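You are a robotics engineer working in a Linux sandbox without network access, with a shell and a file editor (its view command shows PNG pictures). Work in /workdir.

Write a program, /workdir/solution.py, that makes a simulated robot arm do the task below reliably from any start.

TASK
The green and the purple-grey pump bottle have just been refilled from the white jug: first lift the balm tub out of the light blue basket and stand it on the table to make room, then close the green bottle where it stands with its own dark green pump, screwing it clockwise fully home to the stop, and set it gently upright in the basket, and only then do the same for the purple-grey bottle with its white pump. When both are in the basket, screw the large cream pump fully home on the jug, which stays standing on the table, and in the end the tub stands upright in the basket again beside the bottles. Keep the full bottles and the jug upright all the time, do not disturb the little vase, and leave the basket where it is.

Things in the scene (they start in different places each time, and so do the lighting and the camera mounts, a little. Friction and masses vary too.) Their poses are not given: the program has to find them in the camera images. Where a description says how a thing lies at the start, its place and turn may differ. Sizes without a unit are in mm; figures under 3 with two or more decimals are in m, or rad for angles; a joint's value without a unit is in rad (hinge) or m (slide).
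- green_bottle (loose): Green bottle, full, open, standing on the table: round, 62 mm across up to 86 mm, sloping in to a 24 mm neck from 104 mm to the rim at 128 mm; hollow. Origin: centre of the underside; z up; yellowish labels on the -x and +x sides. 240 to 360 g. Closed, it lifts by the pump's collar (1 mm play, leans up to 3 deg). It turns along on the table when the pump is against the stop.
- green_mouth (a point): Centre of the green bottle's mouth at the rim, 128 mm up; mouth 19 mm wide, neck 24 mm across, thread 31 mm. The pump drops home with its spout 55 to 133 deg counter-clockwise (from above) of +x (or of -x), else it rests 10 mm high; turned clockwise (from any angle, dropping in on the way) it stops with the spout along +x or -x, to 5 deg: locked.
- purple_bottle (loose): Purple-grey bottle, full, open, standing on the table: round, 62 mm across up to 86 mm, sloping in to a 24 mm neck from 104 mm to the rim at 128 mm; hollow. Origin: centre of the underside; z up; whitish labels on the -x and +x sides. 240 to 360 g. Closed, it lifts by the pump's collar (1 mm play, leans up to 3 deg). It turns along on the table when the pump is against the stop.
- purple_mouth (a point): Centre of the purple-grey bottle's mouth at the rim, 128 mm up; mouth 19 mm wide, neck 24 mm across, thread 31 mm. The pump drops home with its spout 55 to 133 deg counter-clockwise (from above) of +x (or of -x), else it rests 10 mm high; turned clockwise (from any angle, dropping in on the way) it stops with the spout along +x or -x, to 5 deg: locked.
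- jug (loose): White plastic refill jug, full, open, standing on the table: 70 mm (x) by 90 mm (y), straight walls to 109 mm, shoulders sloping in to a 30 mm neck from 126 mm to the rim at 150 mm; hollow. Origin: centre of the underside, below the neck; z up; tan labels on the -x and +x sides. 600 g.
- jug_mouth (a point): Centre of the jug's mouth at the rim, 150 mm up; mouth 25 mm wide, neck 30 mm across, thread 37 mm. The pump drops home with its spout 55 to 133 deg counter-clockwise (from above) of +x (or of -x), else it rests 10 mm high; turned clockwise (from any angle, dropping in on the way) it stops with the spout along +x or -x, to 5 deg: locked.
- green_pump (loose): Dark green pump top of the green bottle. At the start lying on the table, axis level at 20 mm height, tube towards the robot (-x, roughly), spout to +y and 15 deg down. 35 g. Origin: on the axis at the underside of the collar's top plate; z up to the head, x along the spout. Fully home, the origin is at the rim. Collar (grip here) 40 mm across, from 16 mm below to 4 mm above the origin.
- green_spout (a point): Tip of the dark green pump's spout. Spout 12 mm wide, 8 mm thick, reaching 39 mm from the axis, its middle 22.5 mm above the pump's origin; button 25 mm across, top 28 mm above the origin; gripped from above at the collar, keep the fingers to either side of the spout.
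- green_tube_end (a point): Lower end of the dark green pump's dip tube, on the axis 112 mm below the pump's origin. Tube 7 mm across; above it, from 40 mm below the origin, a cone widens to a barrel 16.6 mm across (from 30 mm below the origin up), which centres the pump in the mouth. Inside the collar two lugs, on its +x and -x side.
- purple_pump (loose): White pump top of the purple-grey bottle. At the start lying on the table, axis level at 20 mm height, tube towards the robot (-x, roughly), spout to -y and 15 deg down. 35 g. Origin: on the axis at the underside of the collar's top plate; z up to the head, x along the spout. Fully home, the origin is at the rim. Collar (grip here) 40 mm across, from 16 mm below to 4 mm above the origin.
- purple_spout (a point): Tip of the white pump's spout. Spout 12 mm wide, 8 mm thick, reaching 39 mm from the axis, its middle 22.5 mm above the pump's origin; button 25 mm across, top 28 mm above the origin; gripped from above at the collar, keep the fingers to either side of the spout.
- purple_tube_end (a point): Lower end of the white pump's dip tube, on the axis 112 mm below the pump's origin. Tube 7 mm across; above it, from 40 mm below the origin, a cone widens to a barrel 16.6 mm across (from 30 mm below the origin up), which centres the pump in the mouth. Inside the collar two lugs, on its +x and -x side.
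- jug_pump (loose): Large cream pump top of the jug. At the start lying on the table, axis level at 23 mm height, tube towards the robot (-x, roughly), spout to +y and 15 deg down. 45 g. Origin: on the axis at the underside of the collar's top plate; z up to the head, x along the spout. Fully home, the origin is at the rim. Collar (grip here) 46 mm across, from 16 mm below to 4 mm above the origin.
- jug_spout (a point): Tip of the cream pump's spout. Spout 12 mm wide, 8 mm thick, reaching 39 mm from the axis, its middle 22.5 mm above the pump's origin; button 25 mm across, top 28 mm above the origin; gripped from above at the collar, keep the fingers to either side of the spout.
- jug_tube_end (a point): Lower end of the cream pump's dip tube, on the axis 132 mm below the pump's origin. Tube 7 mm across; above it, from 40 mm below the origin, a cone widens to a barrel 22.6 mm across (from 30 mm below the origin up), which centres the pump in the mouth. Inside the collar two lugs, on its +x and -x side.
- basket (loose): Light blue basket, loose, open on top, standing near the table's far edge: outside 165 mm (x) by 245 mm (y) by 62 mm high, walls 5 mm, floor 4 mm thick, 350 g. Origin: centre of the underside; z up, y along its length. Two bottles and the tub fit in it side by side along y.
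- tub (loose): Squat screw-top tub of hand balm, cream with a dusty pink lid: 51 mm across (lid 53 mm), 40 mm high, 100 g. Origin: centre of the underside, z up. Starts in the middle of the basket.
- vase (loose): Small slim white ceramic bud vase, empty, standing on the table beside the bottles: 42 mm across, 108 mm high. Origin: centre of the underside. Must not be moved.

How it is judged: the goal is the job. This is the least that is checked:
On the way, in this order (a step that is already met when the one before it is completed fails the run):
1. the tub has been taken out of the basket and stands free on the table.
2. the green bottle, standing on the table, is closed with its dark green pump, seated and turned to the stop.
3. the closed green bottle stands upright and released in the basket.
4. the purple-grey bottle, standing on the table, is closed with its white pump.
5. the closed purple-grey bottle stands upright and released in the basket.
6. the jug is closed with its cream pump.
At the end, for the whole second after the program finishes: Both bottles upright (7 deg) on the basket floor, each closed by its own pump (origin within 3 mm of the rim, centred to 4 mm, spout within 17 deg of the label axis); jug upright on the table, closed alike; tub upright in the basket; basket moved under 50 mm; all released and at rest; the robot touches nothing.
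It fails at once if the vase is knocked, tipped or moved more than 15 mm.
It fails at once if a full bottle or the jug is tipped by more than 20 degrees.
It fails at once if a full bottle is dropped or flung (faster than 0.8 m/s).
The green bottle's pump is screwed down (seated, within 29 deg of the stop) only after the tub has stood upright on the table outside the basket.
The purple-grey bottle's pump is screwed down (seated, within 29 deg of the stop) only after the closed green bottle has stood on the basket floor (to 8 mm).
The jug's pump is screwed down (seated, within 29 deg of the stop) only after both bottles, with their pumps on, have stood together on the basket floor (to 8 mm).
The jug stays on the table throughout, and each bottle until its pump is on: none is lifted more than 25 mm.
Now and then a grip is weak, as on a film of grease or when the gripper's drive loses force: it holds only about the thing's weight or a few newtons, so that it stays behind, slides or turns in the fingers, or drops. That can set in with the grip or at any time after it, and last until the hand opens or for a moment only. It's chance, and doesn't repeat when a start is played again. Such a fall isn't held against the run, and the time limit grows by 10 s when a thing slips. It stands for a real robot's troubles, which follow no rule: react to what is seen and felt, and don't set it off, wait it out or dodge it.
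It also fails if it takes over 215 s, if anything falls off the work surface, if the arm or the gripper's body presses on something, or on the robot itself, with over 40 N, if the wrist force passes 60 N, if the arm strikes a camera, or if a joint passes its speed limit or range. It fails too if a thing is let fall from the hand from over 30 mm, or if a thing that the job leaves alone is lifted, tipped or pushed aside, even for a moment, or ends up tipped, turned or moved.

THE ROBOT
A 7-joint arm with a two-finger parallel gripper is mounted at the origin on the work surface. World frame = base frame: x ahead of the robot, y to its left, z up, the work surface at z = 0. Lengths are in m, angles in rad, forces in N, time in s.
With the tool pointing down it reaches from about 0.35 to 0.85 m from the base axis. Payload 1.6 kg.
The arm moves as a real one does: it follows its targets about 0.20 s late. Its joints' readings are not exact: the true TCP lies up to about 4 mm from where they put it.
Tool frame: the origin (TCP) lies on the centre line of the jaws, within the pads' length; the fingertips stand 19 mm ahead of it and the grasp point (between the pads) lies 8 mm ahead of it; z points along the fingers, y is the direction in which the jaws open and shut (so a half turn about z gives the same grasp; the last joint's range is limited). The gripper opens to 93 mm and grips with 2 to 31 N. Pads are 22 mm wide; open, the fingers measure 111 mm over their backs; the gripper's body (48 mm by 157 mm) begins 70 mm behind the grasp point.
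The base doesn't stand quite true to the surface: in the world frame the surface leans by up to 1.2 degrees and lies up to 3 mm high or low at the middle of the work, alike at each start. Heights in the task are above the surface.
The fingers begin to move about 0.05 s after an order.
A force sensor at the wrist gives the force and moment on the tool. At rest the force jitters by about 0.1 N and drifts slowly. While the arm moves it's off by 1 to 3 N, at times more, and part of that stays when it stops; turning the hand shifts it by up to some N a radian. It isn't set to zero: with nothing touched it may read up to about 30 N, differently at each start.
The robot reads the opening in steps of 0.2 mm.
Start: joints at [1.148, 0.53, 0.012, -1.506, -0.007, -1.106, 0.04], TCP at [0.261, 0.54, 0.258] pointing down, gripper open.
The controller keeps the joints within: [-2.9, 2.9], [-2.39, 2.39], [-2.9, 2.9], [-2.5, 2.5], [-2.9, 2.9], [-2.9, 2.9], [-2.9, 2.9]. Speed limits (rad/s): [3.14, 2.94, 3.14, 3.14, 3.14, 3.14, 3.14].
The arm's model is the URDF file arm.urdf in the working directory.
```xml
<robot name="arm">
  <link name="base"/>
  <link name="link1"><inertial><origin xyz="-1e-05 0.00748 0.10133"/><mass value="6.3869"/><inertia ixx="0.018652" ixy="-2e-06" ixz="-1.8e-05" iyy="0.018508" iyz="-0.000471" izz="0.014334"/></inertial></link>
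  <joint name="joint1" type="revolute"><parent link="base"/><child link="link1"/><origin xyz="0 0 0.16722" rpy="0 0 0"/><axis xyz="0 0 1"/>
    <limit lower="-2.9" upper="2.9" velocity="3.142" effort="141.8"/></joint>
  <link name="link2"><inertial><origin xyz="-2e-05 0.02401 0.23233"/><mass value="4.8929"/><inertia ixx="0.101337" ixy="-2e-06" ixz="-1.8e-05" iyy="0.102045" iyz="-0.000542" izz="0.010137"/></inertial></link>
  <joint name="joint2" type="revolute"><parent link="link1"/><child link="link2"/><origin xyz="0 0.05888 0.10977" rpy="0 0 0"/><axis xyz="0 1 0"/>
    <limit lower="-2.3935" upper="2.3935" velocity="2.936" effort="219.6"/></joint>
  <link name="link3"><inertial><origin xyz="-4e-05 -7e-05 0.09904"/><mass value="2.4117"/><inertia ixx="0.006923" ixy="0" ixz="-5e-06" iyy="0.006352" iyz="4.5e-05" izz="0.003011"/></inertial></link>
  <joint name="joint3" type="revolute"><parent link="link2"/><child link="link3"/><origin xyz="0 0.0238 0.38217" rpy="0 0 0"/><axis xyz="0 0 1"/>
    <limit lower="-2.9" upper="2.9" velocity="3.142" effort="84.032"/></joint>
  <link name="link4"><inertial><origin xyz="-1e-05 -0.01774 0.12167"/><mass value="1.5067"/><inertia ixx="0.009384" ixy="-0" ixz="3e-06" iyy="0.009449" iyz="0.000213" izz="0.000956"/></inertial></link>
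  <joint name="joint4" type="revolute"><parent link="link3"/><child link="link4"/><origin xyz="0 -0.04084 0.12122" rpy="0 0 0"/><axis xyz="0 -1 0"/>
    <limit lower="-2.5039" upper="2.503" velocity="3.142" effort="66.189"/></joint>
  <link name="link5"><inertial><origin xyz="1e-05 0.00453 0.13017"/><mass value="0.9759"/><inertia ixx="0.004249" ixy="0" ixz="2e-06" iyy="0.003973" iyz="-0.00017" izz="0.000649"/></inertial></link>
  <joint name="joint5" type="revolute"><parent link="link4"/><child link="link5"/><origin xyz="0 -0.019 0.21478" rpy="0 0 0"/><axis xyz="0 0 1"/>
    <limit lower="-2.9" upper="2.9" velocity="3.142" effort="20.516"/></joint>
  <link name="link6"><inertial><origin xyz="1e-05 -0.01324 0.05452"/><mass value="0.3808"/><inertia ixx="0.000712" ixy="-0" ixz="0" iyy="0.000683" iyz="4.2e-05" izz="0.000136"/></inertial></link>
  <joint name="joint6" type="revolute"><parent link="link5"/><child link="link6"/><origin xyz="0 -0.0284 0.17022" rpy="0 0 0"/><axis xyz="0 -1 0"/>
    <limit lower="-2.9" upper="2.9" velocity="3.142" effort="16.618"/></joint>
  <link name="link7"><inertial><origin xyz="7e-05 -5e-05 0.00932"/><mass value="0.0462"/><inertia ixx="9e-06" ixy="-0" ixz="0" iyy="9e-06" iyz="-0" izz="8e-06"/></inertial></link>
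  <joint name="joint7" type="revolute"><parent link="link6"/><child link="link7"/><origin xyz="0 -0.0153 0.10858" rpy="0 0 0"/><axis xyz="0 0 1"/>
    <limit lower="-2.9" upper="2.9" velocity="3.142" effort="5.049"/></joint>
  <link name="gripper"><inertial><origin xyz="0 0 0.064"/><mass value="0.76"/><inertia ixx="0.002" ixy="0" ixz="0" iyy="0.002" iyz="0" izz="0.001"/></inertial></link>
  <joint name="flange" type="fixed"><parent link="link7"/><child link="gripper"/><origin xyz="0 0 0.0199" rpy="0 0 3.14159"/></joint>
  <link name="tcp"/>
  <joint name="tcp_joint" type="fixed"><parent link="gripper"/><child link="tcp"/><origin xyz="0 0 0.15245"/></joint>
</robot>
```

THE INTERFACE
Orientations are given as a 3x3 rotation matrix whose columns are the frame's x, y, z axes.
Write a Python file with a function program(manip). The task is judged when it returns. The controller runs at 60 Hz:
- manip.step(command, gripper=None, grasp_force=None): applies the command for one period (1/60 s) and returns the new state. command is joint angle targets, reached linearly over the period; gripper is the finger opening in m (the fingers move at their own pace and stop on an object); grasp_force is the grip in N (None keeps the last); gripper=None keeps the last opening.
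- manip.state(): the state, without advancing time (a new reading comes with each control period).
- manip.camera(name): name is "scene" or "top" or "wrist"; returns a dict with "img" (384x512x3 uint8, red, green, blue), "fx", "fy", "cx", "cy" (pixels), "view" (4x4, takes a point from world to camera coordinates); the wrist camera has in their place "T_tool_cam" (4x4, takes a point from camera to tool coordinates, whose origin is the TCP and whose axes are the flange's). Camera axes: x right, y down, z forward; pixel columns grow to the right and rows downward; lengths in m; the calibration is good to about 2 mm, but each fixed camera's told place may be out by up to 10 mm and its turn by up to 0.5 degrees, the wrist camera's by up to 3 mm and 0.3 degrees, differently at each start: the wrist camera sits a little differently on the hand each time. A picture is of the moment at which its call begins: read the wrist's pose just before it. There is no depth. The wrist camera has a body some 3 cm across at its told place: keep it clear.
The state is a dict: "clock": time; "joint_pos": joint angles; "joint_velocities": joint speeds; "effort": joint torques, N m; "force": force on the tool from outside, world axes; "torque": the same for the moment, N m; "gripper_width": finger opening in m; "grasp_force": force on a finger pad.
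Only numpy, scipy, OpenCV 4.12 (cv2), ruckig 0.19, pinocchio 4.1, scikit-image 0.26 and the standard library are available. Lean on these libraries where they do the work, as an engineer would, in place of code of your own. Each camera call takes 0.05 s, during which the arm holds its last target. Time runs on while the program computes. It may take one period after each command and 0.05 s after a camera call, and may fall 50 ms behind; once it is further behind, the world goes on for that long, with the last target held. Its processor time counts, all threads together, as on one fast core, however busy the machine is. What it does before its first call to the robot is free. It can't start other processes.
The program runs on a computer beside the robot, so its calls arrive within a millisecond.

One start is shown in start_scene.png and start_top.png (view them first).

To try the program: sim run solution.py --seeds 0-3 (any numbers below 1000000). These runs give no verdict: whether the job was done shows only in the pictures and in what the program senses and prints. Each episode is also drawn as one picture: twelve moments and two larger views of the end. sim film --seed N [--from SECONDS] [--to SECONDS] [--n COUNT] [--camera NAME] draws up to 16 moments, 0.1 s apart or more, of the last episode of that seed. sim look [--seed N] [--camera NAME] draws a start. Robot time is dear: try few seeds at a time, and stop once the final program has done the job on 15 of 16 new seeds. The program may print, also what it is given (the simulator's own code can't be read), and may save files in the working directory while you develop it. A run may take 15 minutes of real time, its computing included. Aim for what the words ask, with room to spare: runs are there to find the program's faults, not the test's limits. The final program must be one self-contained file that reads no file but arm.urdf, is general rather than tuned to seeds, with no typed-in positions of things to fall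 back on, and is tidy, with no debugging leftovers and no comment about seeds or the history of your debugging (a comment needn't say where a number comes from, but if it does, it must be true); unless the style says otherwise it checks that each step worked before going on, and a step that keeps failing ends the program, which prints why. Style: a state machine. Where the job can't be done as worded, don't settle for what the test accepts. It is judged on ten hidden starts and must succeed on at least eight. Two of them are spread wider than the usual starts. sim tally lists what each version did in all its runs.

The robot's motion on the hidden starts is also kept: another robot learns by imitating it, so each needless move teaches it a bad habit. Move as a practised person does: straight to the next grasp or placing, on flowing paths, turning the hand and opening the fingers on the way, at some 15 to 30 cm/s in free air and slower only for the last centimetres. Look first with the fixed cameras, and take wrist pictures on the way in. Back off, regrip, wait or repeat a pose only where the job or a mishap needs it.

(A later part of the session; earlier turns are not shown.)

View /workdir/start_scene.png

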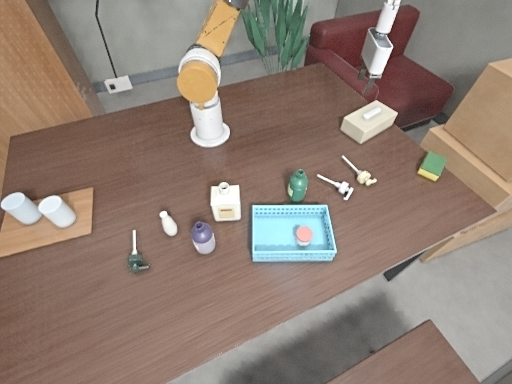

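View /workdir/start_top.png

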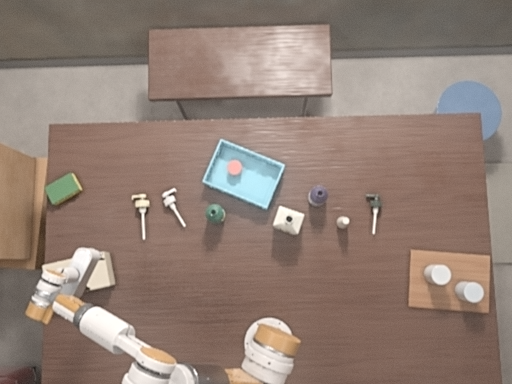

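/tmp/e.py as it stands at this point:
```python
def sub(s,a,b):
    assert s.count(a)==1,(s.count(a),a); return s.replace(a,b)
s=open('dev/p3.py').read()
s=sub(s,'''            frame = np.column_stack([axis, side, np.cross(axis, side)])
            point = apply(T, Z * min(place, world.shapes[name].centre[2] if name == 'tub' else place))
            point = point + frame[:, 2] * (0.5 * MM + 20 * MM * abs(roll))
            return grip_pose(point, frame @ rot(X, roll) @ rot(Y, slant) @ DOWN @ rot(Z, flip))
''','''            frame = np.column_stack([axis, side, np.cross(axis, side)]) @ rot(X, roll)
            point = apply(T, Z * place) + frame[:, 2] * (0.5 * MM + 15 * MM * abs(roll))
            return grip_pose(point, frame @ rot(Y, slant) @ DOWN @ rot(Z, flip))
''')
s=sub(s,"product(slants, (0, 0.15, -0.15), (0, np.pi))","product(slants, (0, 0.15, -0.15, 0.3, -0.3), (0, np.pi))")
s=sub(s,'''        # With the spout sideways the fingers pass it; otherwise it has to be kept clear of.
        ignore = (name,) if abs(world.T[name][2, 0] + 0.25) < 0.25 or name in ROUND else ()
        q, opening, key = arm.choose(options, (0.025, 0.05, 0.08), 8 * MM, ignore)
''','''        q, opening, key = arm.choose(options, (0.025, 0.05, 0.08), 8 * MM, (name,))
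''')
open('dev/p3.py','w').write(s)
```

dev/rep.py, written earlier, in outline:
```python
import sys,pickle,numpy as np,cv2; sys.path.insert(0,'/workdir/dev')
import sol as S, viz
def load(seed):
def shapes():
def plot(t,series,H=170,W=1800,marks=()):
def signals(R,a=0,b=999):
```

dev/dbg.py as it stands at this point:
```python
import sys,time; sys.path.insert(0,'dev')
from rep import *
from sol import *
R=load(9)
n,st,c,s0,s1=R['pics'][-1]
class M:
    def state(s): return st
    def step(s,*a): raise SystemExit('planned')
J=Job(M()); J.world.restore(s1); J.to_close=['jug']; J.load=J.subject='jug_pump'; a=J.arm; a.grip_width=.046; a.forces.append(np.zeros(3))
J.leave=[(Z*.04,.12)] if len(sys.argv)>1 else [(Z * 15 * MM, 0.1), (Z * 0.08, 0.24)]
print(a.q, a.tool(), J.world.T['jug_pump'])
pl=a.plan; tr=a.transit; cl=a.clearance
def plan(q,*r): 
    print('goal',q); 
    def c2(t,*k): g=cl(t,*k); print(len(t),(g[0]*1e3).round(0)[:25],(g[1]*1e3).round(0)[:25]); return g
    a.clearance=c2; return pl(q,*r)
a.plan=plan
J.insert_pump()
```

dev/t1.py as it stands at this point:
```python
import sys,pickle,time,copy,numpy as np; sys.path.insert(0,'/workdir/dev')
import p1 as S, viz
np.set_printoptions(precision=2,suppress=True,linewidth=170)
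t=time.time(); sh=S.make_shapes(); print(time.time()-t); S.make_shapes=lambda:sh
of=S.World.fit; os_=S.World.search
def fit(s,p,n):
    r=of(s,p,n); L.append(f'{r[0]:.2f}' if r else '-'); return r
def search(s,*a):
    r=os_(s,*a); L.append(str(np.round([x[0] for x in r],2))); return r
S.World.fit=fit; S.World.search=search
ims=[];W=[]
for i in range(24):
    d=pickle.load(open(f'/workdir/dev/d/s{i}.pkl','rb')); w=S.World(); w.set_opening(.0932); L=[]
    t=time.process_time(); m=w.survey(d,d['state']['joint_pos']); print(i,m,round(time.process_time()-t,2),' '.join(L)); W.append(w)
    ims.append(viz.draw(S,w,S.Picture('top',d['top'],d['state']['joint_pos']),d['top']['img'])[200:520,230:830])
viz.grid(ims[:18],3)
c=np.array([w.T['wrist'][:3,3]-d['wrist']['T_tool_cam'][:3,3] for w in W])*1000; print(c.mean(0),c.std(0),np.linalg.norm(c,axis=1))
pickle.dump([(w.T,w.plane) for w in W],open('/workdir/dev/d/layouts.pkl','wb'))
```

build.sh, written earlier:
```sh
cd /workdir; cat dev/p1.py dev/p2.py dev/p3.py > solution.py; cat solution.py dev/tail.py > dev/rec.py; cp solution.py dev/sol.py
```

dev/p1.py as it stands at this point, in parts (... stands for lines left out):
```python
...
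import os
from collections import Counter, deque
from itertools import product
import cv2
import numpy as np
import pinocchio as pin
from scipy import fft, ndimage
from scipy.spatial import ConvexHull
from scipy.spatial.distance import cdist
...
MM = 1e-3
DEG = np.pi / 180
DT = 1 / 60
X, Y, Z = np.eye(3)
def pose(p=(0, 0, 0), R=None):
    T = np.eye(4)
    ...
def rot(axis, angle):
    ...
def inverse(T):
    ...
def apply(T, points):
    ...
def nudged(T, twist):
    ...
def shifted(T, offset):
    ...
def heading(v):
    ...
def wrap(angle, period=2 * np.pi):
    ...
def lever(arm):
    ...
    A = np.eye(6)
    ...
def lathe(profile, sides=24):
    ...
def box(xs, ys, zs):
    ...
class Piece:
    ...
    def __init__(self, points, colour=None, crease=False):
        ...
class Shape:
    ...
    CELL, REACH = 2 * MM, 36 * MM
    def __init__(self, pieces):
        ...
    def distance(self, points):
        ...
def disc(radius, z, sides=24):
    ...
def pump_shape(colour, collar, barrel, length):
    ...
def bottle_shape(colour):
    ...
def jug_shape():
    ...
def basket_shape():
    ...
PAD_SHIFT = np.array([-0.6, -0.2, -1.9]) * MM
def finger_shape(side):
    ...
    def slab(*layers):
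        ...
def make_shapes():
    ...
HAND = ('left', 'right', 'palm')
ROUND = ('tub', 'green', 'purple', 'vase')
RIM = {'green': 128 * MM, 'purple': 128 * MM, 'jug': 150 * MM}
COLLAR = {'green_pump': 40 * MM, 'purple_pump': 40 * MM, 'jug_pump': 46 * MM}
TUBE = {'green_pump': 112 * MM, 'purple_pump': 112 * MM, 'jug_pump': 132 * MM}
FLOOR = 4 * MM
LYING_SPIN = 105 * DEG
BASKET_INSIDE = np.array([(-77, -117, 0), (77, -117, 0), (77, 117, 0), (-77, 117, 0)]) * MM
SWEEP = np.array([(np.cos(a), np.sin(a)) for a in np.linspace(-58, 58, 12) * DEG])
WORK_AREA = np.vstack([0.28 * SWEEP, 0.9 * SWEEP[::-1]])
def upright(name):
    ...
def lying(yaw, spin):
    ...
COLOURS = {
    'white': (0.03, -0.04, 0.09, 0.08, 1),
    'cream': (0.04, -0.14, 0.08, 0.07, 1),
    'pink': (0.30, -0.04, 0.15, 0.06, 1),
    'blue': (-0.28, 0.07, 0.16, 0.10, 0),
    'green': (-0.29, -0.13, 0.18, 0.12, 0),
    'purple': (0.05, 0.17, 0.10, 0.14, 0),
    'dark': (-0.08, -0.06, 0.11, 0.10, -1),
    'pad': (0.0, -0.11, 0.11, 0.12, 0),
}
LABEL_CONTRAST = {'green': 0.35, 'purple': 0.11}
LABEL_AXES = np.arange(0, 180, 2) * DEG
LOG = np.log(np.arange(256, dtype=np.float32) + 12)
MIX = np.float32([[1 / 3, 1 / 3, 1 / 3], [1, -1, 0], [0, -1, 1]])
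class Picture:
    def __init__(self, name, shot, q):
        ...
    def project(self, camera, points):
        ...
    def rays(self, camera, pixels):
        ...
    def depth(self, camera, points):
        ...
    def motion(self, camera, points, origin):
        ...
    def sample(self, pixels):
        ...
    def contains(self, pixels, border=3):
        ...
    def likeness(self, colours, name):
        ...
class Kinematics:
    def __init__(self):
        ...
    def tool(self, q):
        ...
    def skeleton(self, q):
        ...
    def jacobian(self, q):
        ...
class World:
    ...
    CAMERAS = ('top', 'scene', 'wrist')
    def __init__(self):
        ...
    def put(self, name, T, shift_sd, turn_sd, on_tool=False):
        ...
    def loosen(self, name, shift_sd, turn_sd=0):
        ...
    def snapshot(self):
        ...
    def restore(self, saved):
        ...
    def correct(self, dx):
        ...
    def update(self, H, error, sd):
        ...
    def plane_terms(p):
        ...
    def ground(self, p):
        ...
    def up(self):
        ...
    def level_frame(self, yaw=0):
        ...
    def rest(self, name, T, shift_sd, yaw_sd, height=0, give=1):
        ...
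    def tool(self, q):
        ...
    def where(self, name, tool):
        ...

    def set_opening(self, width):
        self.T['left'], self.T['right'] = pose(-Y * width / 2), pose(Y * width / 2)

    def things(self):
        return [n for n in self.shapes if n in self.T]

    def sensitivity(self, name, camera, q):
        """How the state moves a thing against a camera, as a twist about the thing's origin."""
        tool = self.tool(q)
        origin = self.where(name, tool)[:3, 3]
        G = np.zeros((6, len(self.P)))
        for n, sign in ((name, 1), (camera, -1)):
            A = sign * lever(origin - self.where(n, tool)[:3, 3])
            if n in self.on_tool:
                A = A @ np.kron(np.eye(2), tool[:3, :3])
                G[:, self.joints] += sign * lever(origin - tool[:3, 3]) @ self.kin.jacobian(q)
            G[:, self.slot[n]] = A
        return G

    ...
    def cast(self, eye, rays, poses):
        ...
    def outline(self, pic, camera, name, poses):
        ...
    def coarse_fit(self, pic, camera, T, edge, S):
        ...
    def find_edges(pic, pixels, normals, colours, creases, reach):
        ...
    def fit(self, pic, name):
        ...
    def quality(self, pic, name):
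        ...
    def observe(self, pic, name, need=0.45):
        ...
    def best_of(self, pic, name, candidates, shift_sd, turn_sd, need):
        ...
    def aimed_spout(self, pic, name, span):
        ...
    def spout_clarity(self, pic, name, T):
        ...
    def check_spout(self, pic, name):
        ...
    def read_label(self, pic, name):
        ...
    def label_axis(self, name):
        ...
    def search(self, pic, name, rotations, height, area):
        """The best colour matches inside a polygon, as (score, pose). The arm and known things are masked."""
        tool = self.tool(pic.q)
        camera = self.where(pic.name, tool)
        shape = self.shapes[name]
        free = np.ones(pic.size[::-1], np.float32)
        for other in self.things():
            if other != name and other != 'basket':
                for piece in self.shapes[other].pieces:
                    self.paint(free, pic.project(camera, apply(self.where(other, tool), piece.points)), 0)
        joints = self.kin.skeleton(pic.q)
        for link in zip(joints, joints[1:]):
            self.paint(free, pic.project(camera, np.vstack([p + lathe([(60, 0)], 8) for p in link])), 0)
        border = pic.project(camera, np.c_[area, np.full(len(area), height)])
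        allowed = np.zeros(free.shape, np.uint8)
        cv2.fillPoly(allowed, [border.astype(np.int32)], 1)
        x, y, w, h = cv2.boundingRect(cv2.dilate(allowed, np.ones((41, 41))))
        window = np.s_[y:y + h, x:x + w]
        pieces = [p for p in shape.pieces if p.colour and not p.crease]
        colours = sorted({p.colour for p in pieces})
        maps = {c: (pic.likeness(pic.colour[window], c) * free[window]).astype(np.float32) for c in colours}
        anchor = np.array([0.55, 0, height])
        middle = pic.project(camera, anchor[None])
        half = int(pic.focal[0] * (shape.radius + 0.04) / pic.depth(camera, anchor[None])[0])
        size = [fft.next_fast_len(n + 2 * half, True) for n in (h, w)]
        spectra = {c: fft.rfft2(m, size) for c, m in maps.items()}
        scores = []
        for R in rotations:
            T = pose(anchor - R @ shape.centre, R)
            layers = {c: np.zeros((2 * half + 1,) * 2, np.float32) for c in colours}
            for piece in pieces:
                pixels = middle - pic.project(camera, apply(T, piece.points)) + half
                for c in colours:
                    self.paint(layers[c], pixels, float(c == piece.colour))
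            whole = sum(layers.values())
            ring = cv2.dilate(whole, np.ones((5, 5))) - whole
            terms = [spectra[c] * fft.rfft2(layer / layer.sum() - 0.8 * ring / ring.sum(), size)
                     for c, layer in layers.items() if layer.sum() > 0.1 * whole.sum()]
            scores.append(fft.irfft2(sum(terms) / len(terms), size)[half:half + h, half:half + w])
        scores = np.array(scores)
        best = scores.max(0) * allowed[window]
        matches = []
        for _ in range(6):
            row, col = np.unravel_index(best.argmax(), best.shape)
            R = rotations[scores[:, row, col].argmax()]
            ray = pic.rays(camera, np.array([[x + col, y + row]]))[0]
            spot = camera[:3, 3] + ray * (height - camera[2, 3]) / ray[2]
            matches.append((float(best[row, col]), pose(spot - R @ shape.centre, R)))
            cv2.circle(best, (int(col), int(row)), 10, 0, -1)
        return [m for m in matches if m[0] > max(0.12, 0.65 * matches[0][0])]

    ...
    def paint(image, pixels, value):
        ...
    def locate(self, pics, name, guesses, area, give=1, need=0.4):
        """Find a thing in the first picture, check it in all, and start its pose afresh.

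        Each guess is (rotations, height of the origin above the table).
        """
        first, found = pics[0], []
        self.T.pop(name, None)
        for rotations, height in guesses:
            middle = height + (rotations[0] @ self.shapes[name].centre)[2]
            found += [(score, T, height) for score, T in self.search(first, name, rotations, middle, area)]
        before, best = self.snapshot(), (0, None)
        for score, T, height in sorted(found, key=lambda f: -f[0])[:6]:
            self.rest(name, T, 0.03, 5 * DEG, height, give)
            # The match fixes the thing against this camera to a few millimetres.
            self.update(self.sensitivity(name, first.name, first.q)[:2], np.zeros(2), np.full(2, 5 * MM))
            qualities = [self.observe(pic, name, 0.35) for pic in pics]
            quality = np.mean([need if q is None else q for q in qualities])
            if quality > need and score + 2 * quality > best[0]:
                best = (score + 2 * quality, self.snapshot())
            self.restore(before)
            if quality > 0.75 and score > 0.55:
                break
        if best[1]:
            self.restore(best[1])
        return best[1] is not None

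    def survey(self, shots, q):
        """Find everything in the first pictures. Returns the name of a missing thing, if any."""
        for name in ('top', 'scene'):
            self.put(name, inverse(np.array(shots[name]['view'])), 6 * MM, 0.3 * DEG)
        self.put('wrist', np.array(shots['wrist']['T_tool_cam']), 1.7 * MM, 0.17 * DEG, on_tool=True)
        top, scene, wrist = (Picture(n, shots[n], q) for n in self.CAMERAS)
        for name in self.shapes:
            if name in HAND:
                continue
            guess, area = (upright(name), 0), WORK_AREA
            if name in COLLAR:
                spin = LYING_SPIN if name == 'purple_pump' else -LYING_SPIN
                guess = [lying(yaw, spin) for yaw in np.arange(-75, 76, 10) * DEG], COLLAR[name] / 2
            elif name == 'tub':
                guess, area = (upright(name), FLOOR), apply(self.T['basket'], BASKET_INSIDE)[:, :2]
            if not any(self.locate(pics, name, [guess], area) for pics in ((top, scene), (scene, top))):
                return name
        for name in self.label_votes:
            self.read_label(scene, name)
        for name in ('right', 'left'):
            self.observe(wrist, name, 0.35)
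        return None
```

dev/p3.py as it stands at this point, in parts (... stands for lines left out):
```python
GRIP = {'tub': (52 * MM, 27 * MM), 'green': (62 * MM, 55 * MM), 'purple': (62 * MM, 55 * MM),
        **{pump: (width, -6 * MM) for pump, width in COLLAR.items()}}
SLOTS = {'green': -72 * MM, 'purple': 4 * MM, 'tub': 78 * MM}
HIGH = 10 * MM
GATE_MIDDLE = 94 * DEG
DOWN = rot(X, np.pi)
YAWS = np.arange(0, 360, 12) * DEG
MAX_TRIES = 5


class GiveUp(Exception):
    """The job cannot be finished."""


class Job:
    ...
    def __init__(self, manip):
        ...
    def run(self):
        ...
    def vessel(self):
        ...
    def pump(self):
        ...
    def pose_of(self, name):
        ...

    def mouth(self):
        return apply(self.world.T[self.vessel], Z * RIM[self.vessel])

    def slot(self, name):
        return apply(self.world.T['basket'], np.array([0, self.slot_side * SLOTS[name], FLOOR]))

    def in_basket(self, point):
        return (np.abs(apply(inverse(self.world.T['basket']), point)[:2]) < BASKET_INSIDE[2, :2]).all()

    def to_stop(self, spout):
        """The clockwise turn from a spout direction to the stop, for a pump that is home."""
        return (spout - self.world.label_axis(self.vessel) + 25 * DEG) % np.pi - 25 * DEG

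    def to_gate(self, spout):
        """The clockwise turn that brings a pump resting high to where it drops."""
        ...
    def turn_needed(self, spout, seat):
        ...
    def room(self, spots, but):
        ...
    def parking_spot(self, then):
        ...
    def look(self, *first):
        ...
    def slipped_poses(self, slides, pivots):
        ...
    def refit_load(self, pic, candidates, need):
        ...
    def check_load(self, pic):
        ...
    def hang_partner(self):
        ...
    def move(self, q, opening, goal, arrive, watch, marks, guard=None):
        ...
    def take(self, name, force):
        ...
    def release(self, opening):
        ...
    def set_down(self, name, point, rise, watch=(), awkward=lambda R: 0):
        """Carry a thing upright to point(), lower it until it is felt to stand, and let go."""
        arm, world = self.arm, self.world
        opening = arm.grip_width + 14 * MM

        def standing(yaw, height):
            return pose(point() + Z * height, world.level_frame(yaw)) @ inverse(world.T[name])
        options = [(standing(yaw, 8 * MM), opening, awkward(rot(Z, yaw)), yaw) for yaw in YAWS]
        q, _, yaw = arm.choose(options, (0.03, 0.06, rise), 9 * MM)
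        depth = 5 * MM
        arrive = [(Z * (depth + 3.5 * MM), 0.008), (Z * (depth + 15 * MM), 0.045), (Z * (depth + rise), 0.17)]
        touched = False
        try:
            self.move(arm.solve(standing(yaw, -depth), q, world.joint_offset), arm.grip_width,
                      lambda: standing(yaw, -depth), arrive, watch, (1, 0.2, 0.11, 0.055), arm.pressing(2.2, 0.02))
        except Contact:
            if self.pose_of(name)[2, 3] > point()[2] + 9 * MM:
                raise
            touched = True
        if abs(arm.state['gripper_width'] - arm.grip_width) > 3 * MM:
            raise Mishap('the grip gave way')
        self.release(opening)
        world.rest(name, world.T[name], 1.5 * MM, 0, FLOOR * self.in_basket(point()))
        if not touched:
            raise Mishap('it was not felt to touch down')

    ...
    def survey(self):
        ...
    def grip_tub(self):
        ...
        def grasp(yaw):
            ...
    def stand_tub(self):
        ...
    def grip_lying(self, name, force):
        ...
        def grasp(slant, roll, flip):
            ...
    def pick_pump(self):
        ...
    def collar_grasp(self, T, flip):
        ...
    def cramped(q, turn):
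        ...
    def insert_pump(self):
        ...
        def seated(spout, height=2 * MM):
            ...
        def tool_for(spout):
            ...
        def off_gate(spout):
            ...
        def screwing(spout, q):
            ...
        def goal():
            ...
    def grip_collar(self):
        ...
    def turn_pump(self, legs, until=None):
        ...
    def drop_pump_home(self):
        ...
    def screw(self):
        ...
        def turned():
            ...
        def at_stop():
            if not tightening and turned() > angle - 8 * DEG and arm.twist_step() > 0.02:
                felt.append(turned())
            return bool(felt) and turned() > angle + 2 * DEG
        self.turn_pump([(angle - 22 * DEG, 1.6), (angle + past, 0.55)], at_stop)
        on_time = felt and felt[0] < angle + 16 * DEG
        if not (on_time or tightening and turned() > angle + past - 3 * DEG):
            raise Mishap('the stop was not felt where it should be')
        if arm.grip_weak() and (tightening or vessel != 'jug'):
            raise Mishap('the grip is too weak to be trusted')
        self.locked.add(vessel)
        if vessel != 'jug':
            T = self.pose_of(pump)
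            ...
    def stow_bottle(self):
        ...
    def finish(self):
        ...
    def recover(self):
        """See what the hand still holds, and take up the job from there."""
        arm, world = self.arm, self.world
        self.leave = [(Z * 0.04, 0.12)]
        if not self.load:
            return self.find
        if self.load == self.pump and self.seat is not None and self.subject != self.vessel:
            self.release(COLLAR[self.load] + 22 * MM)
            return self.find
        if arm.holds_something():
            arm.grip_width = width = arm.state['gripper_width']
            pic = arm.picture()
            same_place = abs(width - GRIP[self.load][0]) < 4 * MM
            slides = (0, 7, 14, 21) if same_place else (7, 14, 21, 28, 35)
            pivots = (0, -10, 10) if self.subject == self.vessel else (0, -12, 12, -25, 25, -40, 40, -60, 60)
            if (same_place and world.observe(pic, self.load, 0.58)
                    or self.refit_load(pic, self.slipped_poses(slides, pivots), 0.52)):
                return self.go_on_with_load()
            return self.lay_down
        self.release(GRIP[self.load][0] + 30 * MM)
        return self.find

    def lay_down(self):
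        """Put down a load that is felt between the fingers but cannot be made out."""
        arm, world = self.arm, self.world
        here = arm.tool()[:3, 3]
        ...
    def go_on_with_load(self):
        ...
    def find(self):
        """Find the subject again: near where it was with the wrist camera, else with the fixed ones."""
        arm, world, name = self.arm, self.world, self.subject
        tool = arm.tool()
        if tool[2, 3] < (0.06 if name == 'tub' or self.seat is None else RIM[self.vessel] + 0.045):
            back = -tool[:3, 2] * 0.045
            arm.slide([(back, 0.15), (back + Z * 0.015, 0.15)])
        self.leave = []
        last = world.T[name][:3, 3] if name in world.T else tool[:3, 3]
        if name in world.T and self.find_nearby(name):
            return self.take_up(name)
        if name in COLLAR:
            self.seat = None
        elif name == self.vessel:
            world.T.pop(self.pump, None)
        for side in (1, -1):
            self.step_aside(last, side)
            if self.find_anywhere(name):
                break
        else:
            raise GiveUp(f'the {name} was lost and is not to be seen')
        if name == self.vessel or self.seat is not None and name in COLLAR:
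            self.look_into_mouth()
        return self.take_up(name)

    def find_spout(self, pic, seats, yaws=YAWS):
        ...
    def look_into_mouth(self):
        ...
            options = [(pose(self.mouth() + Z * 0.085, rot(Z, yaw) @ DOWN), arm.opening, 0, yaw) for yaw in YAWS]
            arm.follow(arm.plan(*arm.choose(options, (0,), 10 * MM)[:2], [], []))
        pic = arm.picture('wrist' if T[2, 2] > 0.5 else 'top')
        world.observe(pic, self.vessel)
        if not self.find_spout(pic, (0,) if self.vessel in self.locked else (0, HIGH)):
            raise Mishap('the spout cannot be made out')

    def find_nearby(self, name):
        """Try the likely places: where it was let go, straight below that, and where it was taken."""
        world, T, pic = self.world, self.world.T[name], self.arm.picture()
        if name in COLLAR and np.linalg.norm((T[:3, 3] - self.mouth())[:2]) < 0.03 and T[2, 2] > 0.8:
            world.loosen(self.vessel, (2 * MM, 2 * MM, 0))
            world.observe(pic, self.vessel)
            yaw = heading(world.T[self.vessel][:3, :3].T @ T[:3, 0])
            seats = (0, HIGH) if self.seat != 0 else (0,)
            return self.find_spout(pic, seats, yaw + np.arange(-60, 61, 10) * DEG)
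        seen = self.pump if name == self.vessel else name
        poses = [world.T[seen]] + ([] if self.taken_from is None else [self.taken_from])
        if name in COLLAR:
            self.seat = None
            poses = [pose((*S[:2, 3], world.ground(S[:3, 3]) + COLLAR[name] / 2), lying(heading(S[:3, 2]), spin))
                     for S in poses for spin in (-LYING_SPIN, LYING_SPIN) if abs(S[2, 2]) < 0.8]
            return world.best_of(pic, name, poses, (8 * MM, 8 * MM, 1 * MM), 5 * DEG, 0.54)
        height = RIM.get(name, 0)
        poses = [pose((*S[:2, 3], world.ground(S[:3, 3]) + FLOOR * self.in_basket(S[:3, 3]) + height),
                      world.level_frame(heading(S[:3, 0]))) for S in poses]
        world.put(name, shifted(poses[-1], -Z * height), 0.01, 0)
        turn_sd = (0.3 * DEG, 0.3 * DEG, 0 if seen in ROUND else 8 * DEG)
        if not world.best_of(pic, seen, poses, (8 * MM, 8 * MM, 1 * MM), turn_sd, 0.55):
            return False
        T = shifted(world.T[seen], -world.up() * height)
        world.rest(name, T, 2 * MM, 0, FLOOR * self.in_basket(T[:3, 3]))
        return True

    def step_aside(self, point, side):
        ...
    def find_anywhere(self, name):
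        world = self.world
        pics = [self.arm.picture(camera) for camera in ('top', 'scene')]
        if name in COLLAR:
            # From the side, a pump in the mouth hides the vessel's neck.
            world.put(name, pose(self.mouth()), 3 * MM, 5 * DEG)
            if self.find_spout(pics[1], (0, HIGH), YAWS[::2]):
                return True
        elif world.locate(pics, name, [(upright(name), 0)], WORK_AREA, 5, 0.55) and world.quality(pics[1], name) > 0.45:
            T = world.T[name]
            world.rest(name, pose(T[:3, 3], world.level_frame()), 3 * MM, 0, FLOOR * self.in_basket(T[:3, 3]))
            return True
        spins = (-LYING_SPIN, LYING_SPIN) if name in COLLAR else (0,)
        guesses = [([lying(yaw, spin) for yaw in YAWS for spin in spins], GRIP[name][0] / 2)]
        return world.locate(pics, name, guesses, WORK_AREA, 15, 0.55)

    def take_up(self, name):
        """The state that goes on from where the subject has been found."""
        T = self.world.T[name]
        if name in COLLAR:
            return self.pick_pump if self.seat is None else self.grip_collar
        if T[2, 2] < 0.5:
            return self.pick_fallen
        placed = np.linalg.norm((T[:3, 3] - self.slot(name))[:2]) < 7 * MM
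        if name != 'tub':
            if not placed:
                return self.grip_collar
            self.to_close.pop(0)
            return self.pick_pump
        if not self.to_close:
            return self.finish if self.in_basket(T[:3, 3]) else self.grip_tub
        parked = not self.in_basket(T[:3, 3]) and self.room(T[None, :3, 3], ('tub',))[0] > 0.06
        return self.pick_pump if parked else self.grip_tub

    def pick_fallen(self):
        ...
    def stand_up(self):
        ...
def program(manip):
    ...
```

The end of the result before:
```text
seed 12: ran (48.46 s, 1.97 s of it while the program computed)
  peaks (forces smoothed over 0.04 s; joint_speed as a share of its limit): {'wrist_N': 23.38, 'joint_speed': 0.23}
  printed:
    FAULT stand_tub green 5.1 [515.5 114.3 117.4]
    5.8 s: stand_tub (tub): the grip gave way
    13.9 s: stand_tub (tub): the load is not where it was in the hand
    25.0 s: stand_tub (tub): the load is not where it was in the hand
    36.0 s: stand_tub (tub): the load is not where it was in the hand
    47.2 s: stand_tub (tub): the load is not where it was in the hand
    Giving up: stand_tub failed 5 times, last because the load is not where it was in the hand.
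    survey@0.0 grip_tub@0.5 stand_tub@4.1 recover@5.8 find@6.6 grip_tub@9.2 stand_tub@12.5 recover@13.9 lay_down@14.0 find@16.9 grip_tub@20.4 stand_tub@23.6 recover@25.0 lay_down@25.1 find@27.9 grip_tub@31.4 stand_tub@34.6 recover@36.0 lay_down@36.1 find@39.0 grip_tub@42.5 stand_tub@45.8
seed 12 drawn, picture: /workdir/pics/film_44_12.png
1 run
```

```bash
cd /workdir && python3 dev/rep.py pic 12 4 15 1 4
```

View /workdir/dev/m.png

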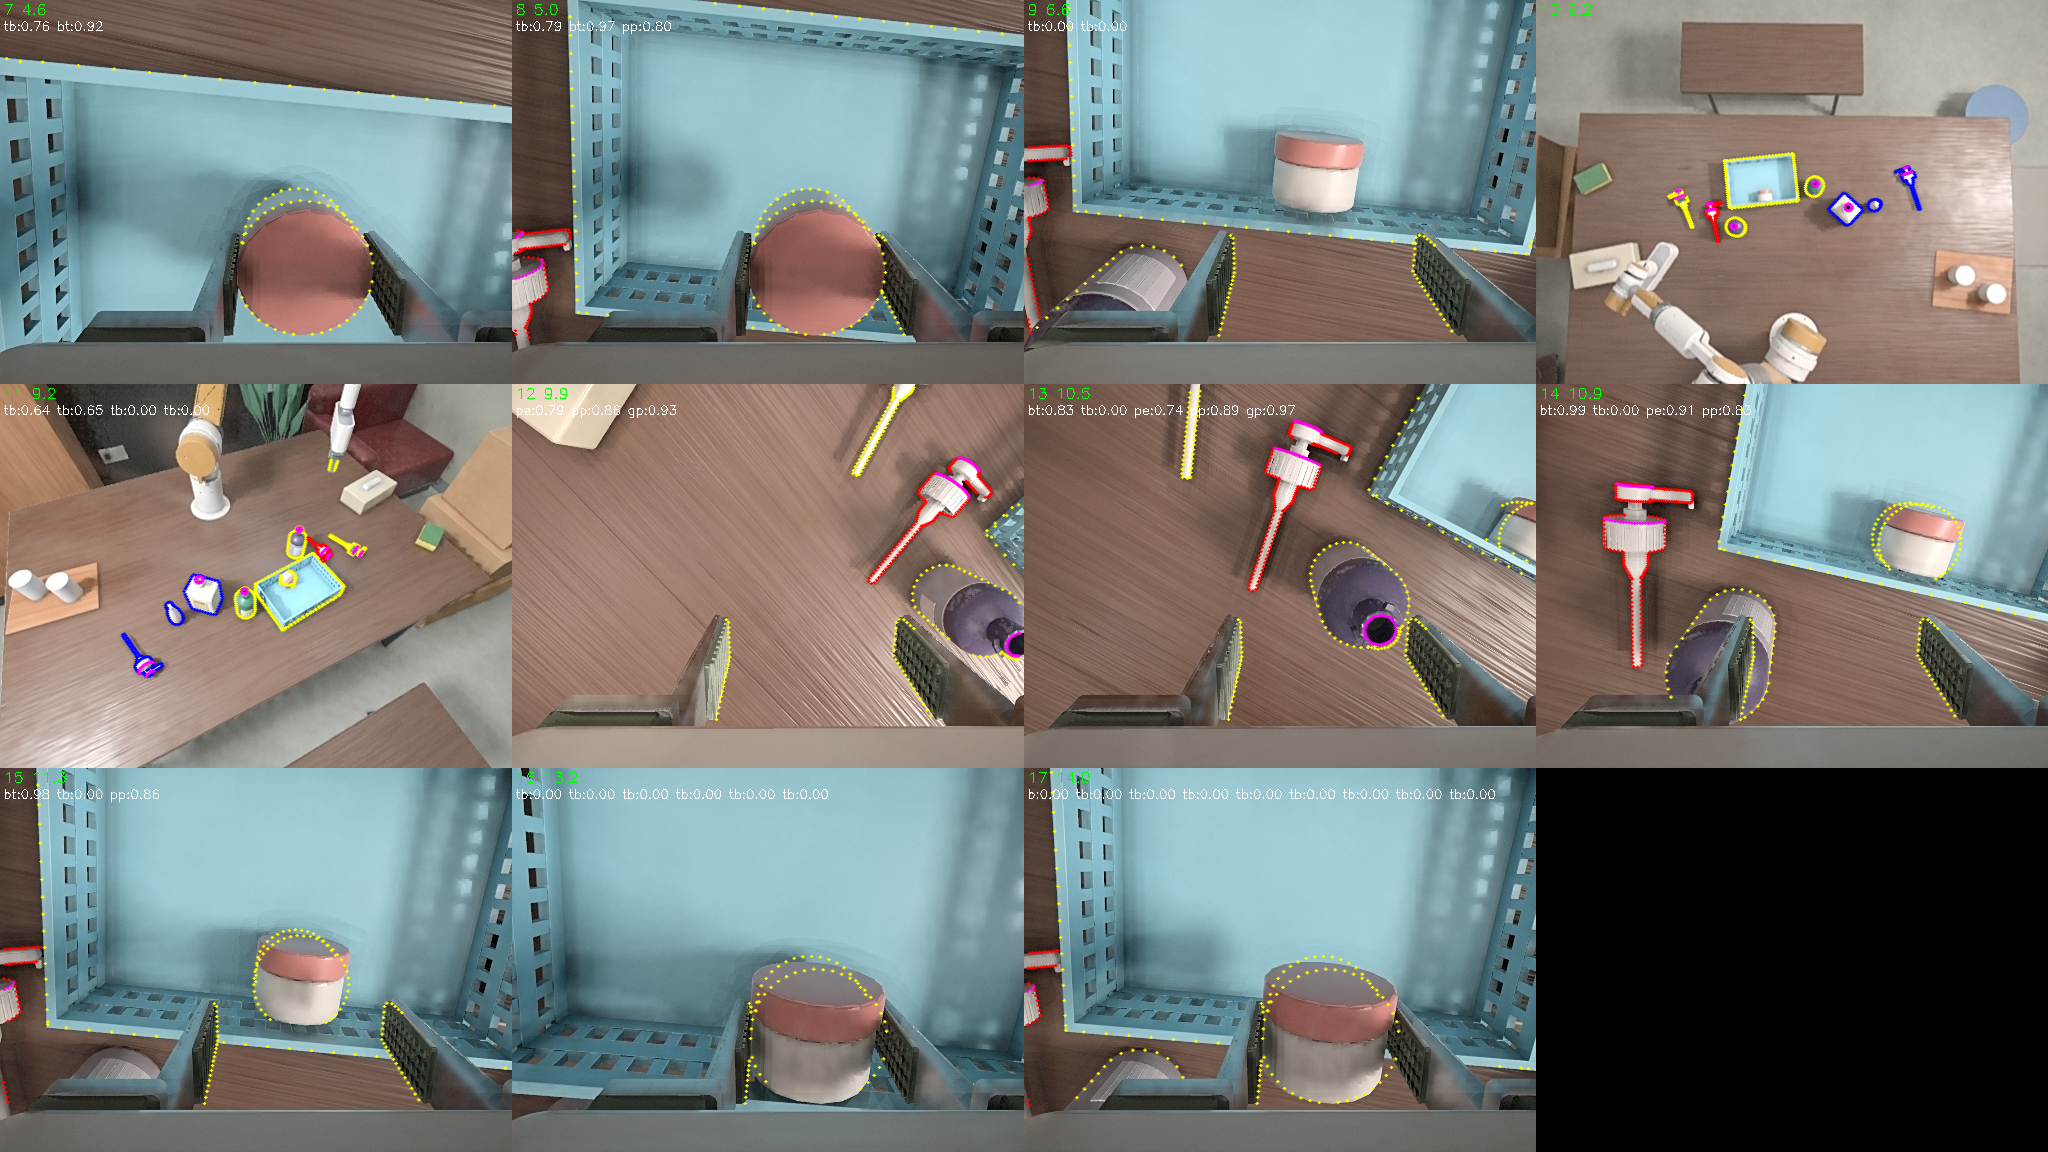

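```bash
cd /workdir && cp dev/d/run12.pkl dev/d/run912.pkl; cp dev/d/run9.pkl dev/d/run909.pkl; cat > /tmp/e.py <<'P'
def sub(s,a,b):
    assert s.count(a)==1,(s.count(a),a); return s.replace(a,b)
s=open('dev/p1.py').read()
s=sub(s,'''        for other in self.things():
            if other != name and other != 'basket':
                for piece in self.shapes[other].pieces:
                    self.paint(free, pic.project(camera, apply(self.where(other, tool), piece.points)), 0)
        joints = self.kin.skeleton(pic.q)
        for link in zip(joints, joints[1:]):
            self.paint(free, pic.project(camera, np.vstack([p + lathe([(60, 0)], 8) for p in link])), 0)
''','''        masks = [apply(self.where(other, tool), piece.points) for other in self.things()
                 if other not in (name, 'basket') for piece in self.shapes[other].pieces]
        if pic.name != 'wrist':
            joints = self.kin.skeleton(pic.q)
            masks += [np.vstack([p + lathe([(60, 0)], 8) for p in link]) for link in zip(joints, joints[1:])]
        for points in masks:
            if pic.depth(camera, points).min() > 0.01:
                self.paint(free, pic.project(camera, points), 0)
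''')
s=sub(s,'''        x, y, w, h = cv2.boundingRect(cv2.dilate(allowed, np.ones((41, 41))))
''','''        if not allowed.any():
            return []
        anchor = np.r_[area.mean(0), height]
        middle = pic.project(camera, anchor[None])
        half = int(pic.focal[0] * (shape.radius + 0.02) / pic.depth(camera, anchor[None])[0]) + 5
        x, y, w, h = cv2.boundingRect(cv2.dilate(allowed, np.ones((half, half))))
''')
s=sub(s,'''        anchor = np.array([0.55, 0, height])
        middle = pic.project(camera, anchor[None])
        half = int(pic.focal[0] * (shape.radius + 0.04) / pic.depth(camera, anchor[None])[0])
''','')
s=sub(s,'''        for score, T, height in sorted(found, key=lambda f: -f[0])[:6]:
''','''        for score, T, height in sorted(found, key=lambda f: -f[0])[:6]:
            if 'basket' in self.T and self.in_basket(T[:3, 3]):
                height += FLOOR
''')
s=sub(s,"guess, area = (upright(name), FLOOR), apply(self.T['basket'], BASKET_INSIDE)[:, :2]","area = apply(self.T['basket'], BASKET_INSIDE)[:, :2]")
s=sub(s,'''    def sensitivity(''','''    def in_basket(self, point):
        return (np.abs(apply(inverse(self.T['basket']), point)[:2]) < BASKET_INSIDE[2, :2]).all()

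    def sensitivity(''')
s=sub(s,"            if quality > 0.75 and score > 0.55:","            if quality > 0.75 and score > 0.55 and len(guesses) == 1:")
open('dev/p1.py','w').write(s)
s=open('dev/p3.py').read()
s=sub(s,'''    def in_basket(self, point):
        return (np.abs(apply(inverse(self.world.T['basket']), point)[:2]) < BASKET_INSIDE[2, :2]).all()

''','')
s=s.replace('self.in_basket','world.in_basket')
s=sub(s,'''        if name in world.T and self.find_nearby(name):
            return self.take_up(name)
        if name in COLLAR:
            self.seat = None
        elif name == self.vessel:
            world.T.pop(self.pump, None)
        for side in (1, -1):
            self.step_aside(last, side)
            if self.find_anywhere(name):
                break
        else:
            raise GiveUp(f'the {name} was lost and is not to be seen')
''','''        pic = arm.picture()
        if name in world.T and self.find_nearby(pic, name):
            return self.take_up(name)
        if name in COLLAR:
            self.seat = None
        elif name == self.vessel:
            world.T.pop(self.pump, None)
        if not (name == 'tub' and self.find_in([pic], name, last[:2] + 0.09 * SQUARE)):
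            for side in (1, -1):
                self.step_aside(last, side)
                if self.find_anywhere(name):
                    break
            else:
                raise GiveUp(f'the {name} was lost and is not to be seen')
''')
s=sub(s,"def find_nearby(self, name):","def find_nearby(self, pic, name):")
s=sub(s,"world, T, pic = self.world, self.world.T[name], self.arm.picture()","world, T = self.world, self.world.T[name]")
a=s.index("        elif world.locate(pics, name, [(upright"); b=s.index("    def take_up")
s=s[:a]+'''        return self.find_in(pics, name, WORK_AREA)

    def find_in(self, pics, name, area):
        """Search an area for a thing in any of the ways it can come to rest."""
        world = self.world
        spins = (-LYING_SPIN, LYING_SPIN) if name in COLLAR else (0,)
        guesses = [([lying(yaw, spin) for yaw in YAWS for spin in spins], GRIP[name][0] / 2)]
        if name in ROUND:
            guesses.append((upright(name), 0))
        if not world.locate(pics, name, guesses, area, 10, 0.55):
            return False
        T = world.T[name]
        if name in ROUND and T[2, 2] > 0.9:
            world.rest(name, pose(T[:3, 3], world.level_frame()), 3 * MM, 0, FLOOR * world.in_basket(T[:3, 3]))
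        return True

'''+s[b:]
s=sub(s,"MAX_TRIES = 5","SQUARE = np.array([(-1, -1), (1, -1), (1, 1), (-1, 1)])\nMAX_TRIES = 5")
open('dev/p3.py','w').write(s)
P
python3 /tmp/e.py; sh dev/build.sh; cat > dev/dbg.py <<'P'
import sys,time; sys.path.insert(0,'dev')
from rep import *
from sol import *
def go(R,idx,name,wrist):
    n,st,c,s0,s1=R['pics'][idx[0]]
    class M:
        def state(s): return st
    J=Job(M()); w=J.world; w.restore(s0); w.set_opening(st['gripper_width'])
    pics=[Picture(R['pics'][i][0],R['pics'][i][2],R['pics'][i][1]['joint_pos']) for i in idx]; t=time.time()
    r=J.find_in(pics,name,w.T[name][:2,3]+.09*SQUARE if wrist else WORK_AREA)
    print(idx,name,r,r and (w.T[name][:3,3]*1e3,w.T[name][:3,2],w.T[name][:3,0],[w.quality(p,name) for p in pics]),round(time.time()-t,2))
R=load(912)
for i,p in enumerate(R['pics']):
    if i>3 and p[0]=='top': go(R,[i-1],'tub',1); go(R,[i,i+1],'tub',0)
R=load(909)
for i,p in enumerate(R['pics']):
    if i>3 and p[0]=='top': go(R,[i,i+1],'green_pump' if p[1]['clock']<30 else 'jug_pump',0)
P
OMP_NUM_THREADS=1 python3 dev/dbg.py; OMP_NUM_THREADS=1 python3 dev/t1.py | tail -26 | cut -c1-170
```

```text
[9] tub True (array([478.88, 106.87,  31.86]), array([0.99, 0.11, 0.05]), array([-0.05, -0.01,  1.  ]), [np.float32(0.58536464)]) 0.47
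[10, 11] tub True (array([479.98, 105.87,  31.36]), array([0.98, 0.18, 0.02]), array([-0.02, -0.  ,  1.  ]), [np.float32(0.70059186), np.float32(0.7282881)]) 0.17
[18] tub True (array([480.06, 106.82,  30.69]), array([0.98, 0.17, 0.08]), array([-0.08, -0.01,  1.  ]), [np.float32(0.83042383)]) 0.51
[19, 20] tub True (array([480.85, 106.86,  32.05]), array([0.98, 0.18, 0.02]), array([-0.02, -0.  ,  1.  ]), [np.float32(0.6977661), np.float32(0.75227857)]) 0.18
[27] tub True (array([480.27, 107.83,  30.28]), array([0.98, 0.18, 0.08]), array([-0.08, -0.02,  1.  ]), [np.float32(0.7566024)]) 0.4
[28, 29] tub True (array([481.64, 108.1 ,  32.09]), array([0.98, 0.2 , 0.02]), array([-0.02, -0.  ,  1.  ]), [np.float32(0.69919276), np.float32(0.7135756)]) 0.17
[36] tub True (array([480.11, 108.35,  30.66]), array([0.98, 0.19, 0.06]), array([-0.06, -0.01,  1.  ]), [np.float32(0.66880006)]) 0.48
[37, 38] tub True (array([482.09, 109.24,  32.26]), array([0.98, 0.19, 0.02]), array([-0.02, -0.  ,  1.  ]), [np.float32(0.6802379), np.float32(0.7284439)]) 0.16
[17, 18] green_pump True (array([ 483.15, -192.48,   16.14]), array([0.48, 0.88, 0.02]), array([-0.85,  0.47, -0.21]), [np.float32(0.6250515), np.float32(0.6412211)]) 0.3
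[68, 69] jug_pump True (array([564.78, 187.9 ,  25.95]), array([ 0.99, -0.13,  0.04]), array([-0.12, -0.95, -0.3 ]), [np.float32(0.8224728), np.float32(0.68938255)]) 0.29
2.8851728439331055
0 None 0.55 [0.69 0.5  0.49] 0.91 0.83 [0.63] 0.93 0.75 [0.68] 0.67 0.74 [0.66] 0.82 0.81 [0.67] 0.86 0.86 [0.65] 0.84 0.77 [0.71] 0.81 0.68 [0.59] 0.63 0.58 [0.69] 0.80 
1 None 0.55 [0.68 0.46 0.45 0.44] 0.91 0.81 [0.6] 0.90 0.75 [0.66] 0.79 0.63 [0.61] 0.71 0.65 [0.7] 0.79 0.78 [0.63] 0.85 0.68 [0.68] 0.84 0.69 [0.57] 0.62 0.63 [0.69] 0.
2 None 0.59 [0.7  0.5  0.48 0.47] 0.89 0.89 [0.64] 0.89 0.76 [0.65] 0.77 0.54 [0.59] 0.79 0.78 [0.77] 0.78 0.82 [0.64] 0.81 0.75 [0.64] 0.81 0.76 [0.54] 0.63 0.54 [0.7] 0
3 None 0.54 [0.73 0.51 0.49] 0.91 0.86 [0.64] 0.93 0.87 [0.64] 0.67 0.62 [0.63] 0.71 0.56 [0.78] 0.91 0.83 [0.67] 0.80 0.69 [0.79] 0.78 0.71 [0.56] 0.59 0.58 [0.6] 0.82 0
4 None 0.56 [0.71 0.49 0.48 0.46] 0.87 0.87 [0.61] 0.91 0.78 [0.66] 0.77 0.78 [0.58] 0.71 0.71 [0.69] 0.86 0.77 [0.67] 0.83 0.72 [0.69] 0.81 0.70 [0.58] 0.57 0.63 [0.61] 
5 None 0.54 [0.71 0.48 0.48] 0.91 0.86 [0.61] 0.92 0.81 [0.67] 0.81 0.58 [0.69] 0.88 0.64 [0.72] 0.80 0.70 [0.63] 0.80 0.65 [0.7] 0.81 0.72 [0.66] 0.64 0.63 [0.71] 0.79 0
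6 None 0.54 [0.66 0.45 0.44] 0.92 0.83 [0.6] 0.92 0.80 [0.62] 0.77 0.67 [0.57] 0.80 0.44 [0.73] 0.89 0.82 [0.6  0.39] 0.82 0.72 [0.74] 0.81 0.77 [0.56] 0.61 0.58 [0.61] 0
7 None 0.55 [0.7  0.49 0.48] 0.92 0.88 [0.59] 0.93 0.79 [0.64] 0.82 0.74 [0.64] 0.77 0.75 [0.75] 0.79 0.81 [0.62] 0.77 0.75 [0.67] 0.76 0.69 [0.55] 0.59 0.53 [0.6] 0.81 0
8 None 0.55 [0.7  0.47 0.46] 0.85 0.88 [0.58] 0.94 0.74 [0.67] 0.79 0.59 [0.66] 0.76 0.62 [0.77] 0.81 0.84 [0.61] 0.76 0.72 [0.69] 0.79 0.73 [0.53] 0.60 0.58 [0.69] 0.89 
9 None 0.54 [0.72 0.5  0.49] 0.92 0.87 [0.64] 0.93 0.72 [0.66] 0.76 0.67 [0.63] 0.76 0.63 [0.77] 0.87 0.79 [0.65] 0.82 0.69 [0.69] 0.76 0.69 [0.56] 0.58 0.59 [0.66] 0.77 
10 None 0.53 [0.71 0.49 0.49] 0.91 0.84 [0.58] 0.95 0.50 [0.64] 0.83 0.67 [0.56] 0.74 0.68 [0.78] 0.92 0.78 [0.66] 0.82 0.62 [0.73] 0.82 0.72 [0.56] 0.62 0.52 [0.66] 0.84
11 None 0.53 [0.63 0.43 0.42] 0.91 0.89 [0.6] 0.90 0.78 [0.67] 0.63 0.75 [0.6] 0.79 0.67 [0.76] 0.86 0.89 [0.62] 0.83 0.71 [0.66] 0.83 0.81 [0.55] 0.60 0.69 [0.62] 0.91 0
12 None 0.59 [0.68 0.49 0.48] 0.89 0.82 [0.57] 0.95 0.70 [0.64] 0.72 0.55 [0.59] 0.80 0.64 [0.71] 0.83 0.81 [0.52 0.36 0.34] 0.77 0.74 0.45 0.30 0.55 0.47 [0.66] 0.75 0.7
13 None 0.55 [0.69 0.48 0.47] 0.91 0.84 [0.57] 0.92 0.82 [0.62] 0.74 0.65 [0.55] 0.81 0.54 [0.79] 0.93 0.82 [0.65] 0.81 0.65 [0.7] 0.77 0.77 [0.5] 0.57 0.55 [0.68] 0.78 0
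14 None 0.64 [0.62 0.46 0.46 0.44] 0.87 0.93 [0.55] 0.85 0.75 [0.65] 0.77 0.59 [0.57] 0.75 0.77 [0.75] 0.87 0.80 [0.64] 0.86 0.76 [0.72] 0.79 0.74 [0.54] 0.59 0.64 [0.3  
15 None 0.62 [0.63 0.46 0.46 0.45 0.43 0.41] 0.67 0.93 [0.59] 0.90 0.71 [0.61] 0.80 0.52 [0.59] 0.80 0.76 [0.72] 0.88 0.81 [0.6] 0.81 0.76 [0.61 0.4 ] 0.76 0.77 [0.55] 0.
16 None 0.53 [0.69 0.47 0.47] 0.92 0.92 [0.58] 0.91 0.81 [0.65] 0.70 0.56 [0.61] 0.73 0.64 [0.75] 0.82 0.77 [0.65] 0.78 0.66 [0.7] 0.81 0.75 [0.62] 0.61 0.58 [0.5] 0.79 0
17 None 0.55 [0.66 0.48 0.48] 0.92 0.85 [0.55] 0.95 0.79 [0.6] 0.77 0.69 [0.62] 0.74 0.47 [0.67] 0.88 0.80 [0.55 0.38] 0.78 0.63 0.50 0.47 [0.69] 0.81 0.68 [0.56] 0.60 0.
18 None 0.52 [0.69 0.47 0.47] 0.91 0.84 [0.63] 0.94 0.83 [0.68] 0.70 0.54 [0.63] 0.74 0.74 [0.76] 0.79 0.83 [0.67] 0.84 0.72 [0.79] 0.83 0.77 [0.62] 0.67 0.67 [0.72] 0.87
19 None 0.53 [0.71 0.5  0.48] 0.92 0.91 [0.56] 0.94 0.83 [0.62] 0.80 0.55 [0.65] 0.82 0.64 [0.75] 0.84 0.79 [0.71] 0.78 0.68 [0.66] 0.75 0.79 [0.55] 0.62 0.57 [0.53] 0.80
20 None 0.51 [0.64 0.47 0.47 0.44 0.43] 0.92 0.88 [0.56] 0.94 0.79 [0.66] 0.79 0.56 [0.61] 0.72 0.54 [0.71] 0.83 0.81 [0.58] 0.84 0.74 [0.62] 0.83 0.77 [0.59] 0.66 0.59 [
21 None 0.53 [0.6  0.46 0.45 0.43 0.39 0.39] 0.87 0.93 [0.63] 0.91 0.59 [0.59] 0.67 0.63 [0.59] 0.81 0.65 [0.73] 0.84 0.82 [0.74] 0.83 0.76 [0.67] 0.81 0.77 [0.57] 0.64 0
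22 None 0.53 [0.72 0.5  0.5  0.49 0.47 0.47] 0.92 0.88 [0.57] 0.91 0.56 [0.64] 0.71 0.54 [0.6] 0.75 0.72 [0.74] 0.85 0.79 [0.6] 0.78 0.73 [0.72] 0.81 0.74 [0.57] 0.63 0.5
23 None 0.51 [0.66 0.46 0.46 0.44 0.43] 0.83 0.91 [0.55] 0.93 0.80 [0.66] 0.76 0.68 [0.59] 0.83 0.74 [0.74] 0.91 0.87 [0.71] 0.80 0.77 [0.74] 0.79 0.76 [0.58] 0.55 0.52 [
[-0.13 -0.    0.34] [1.2  0.9  1.12] [1.03 2.   1.61 0.81 2.79 2.66 1.22 0.98 1.12 1.77 2.19 1.86 1.27 1.84 1.66 2.36 1.13 2.58 1.95 2.29 0.41 2.11 1.63 3.31]
```

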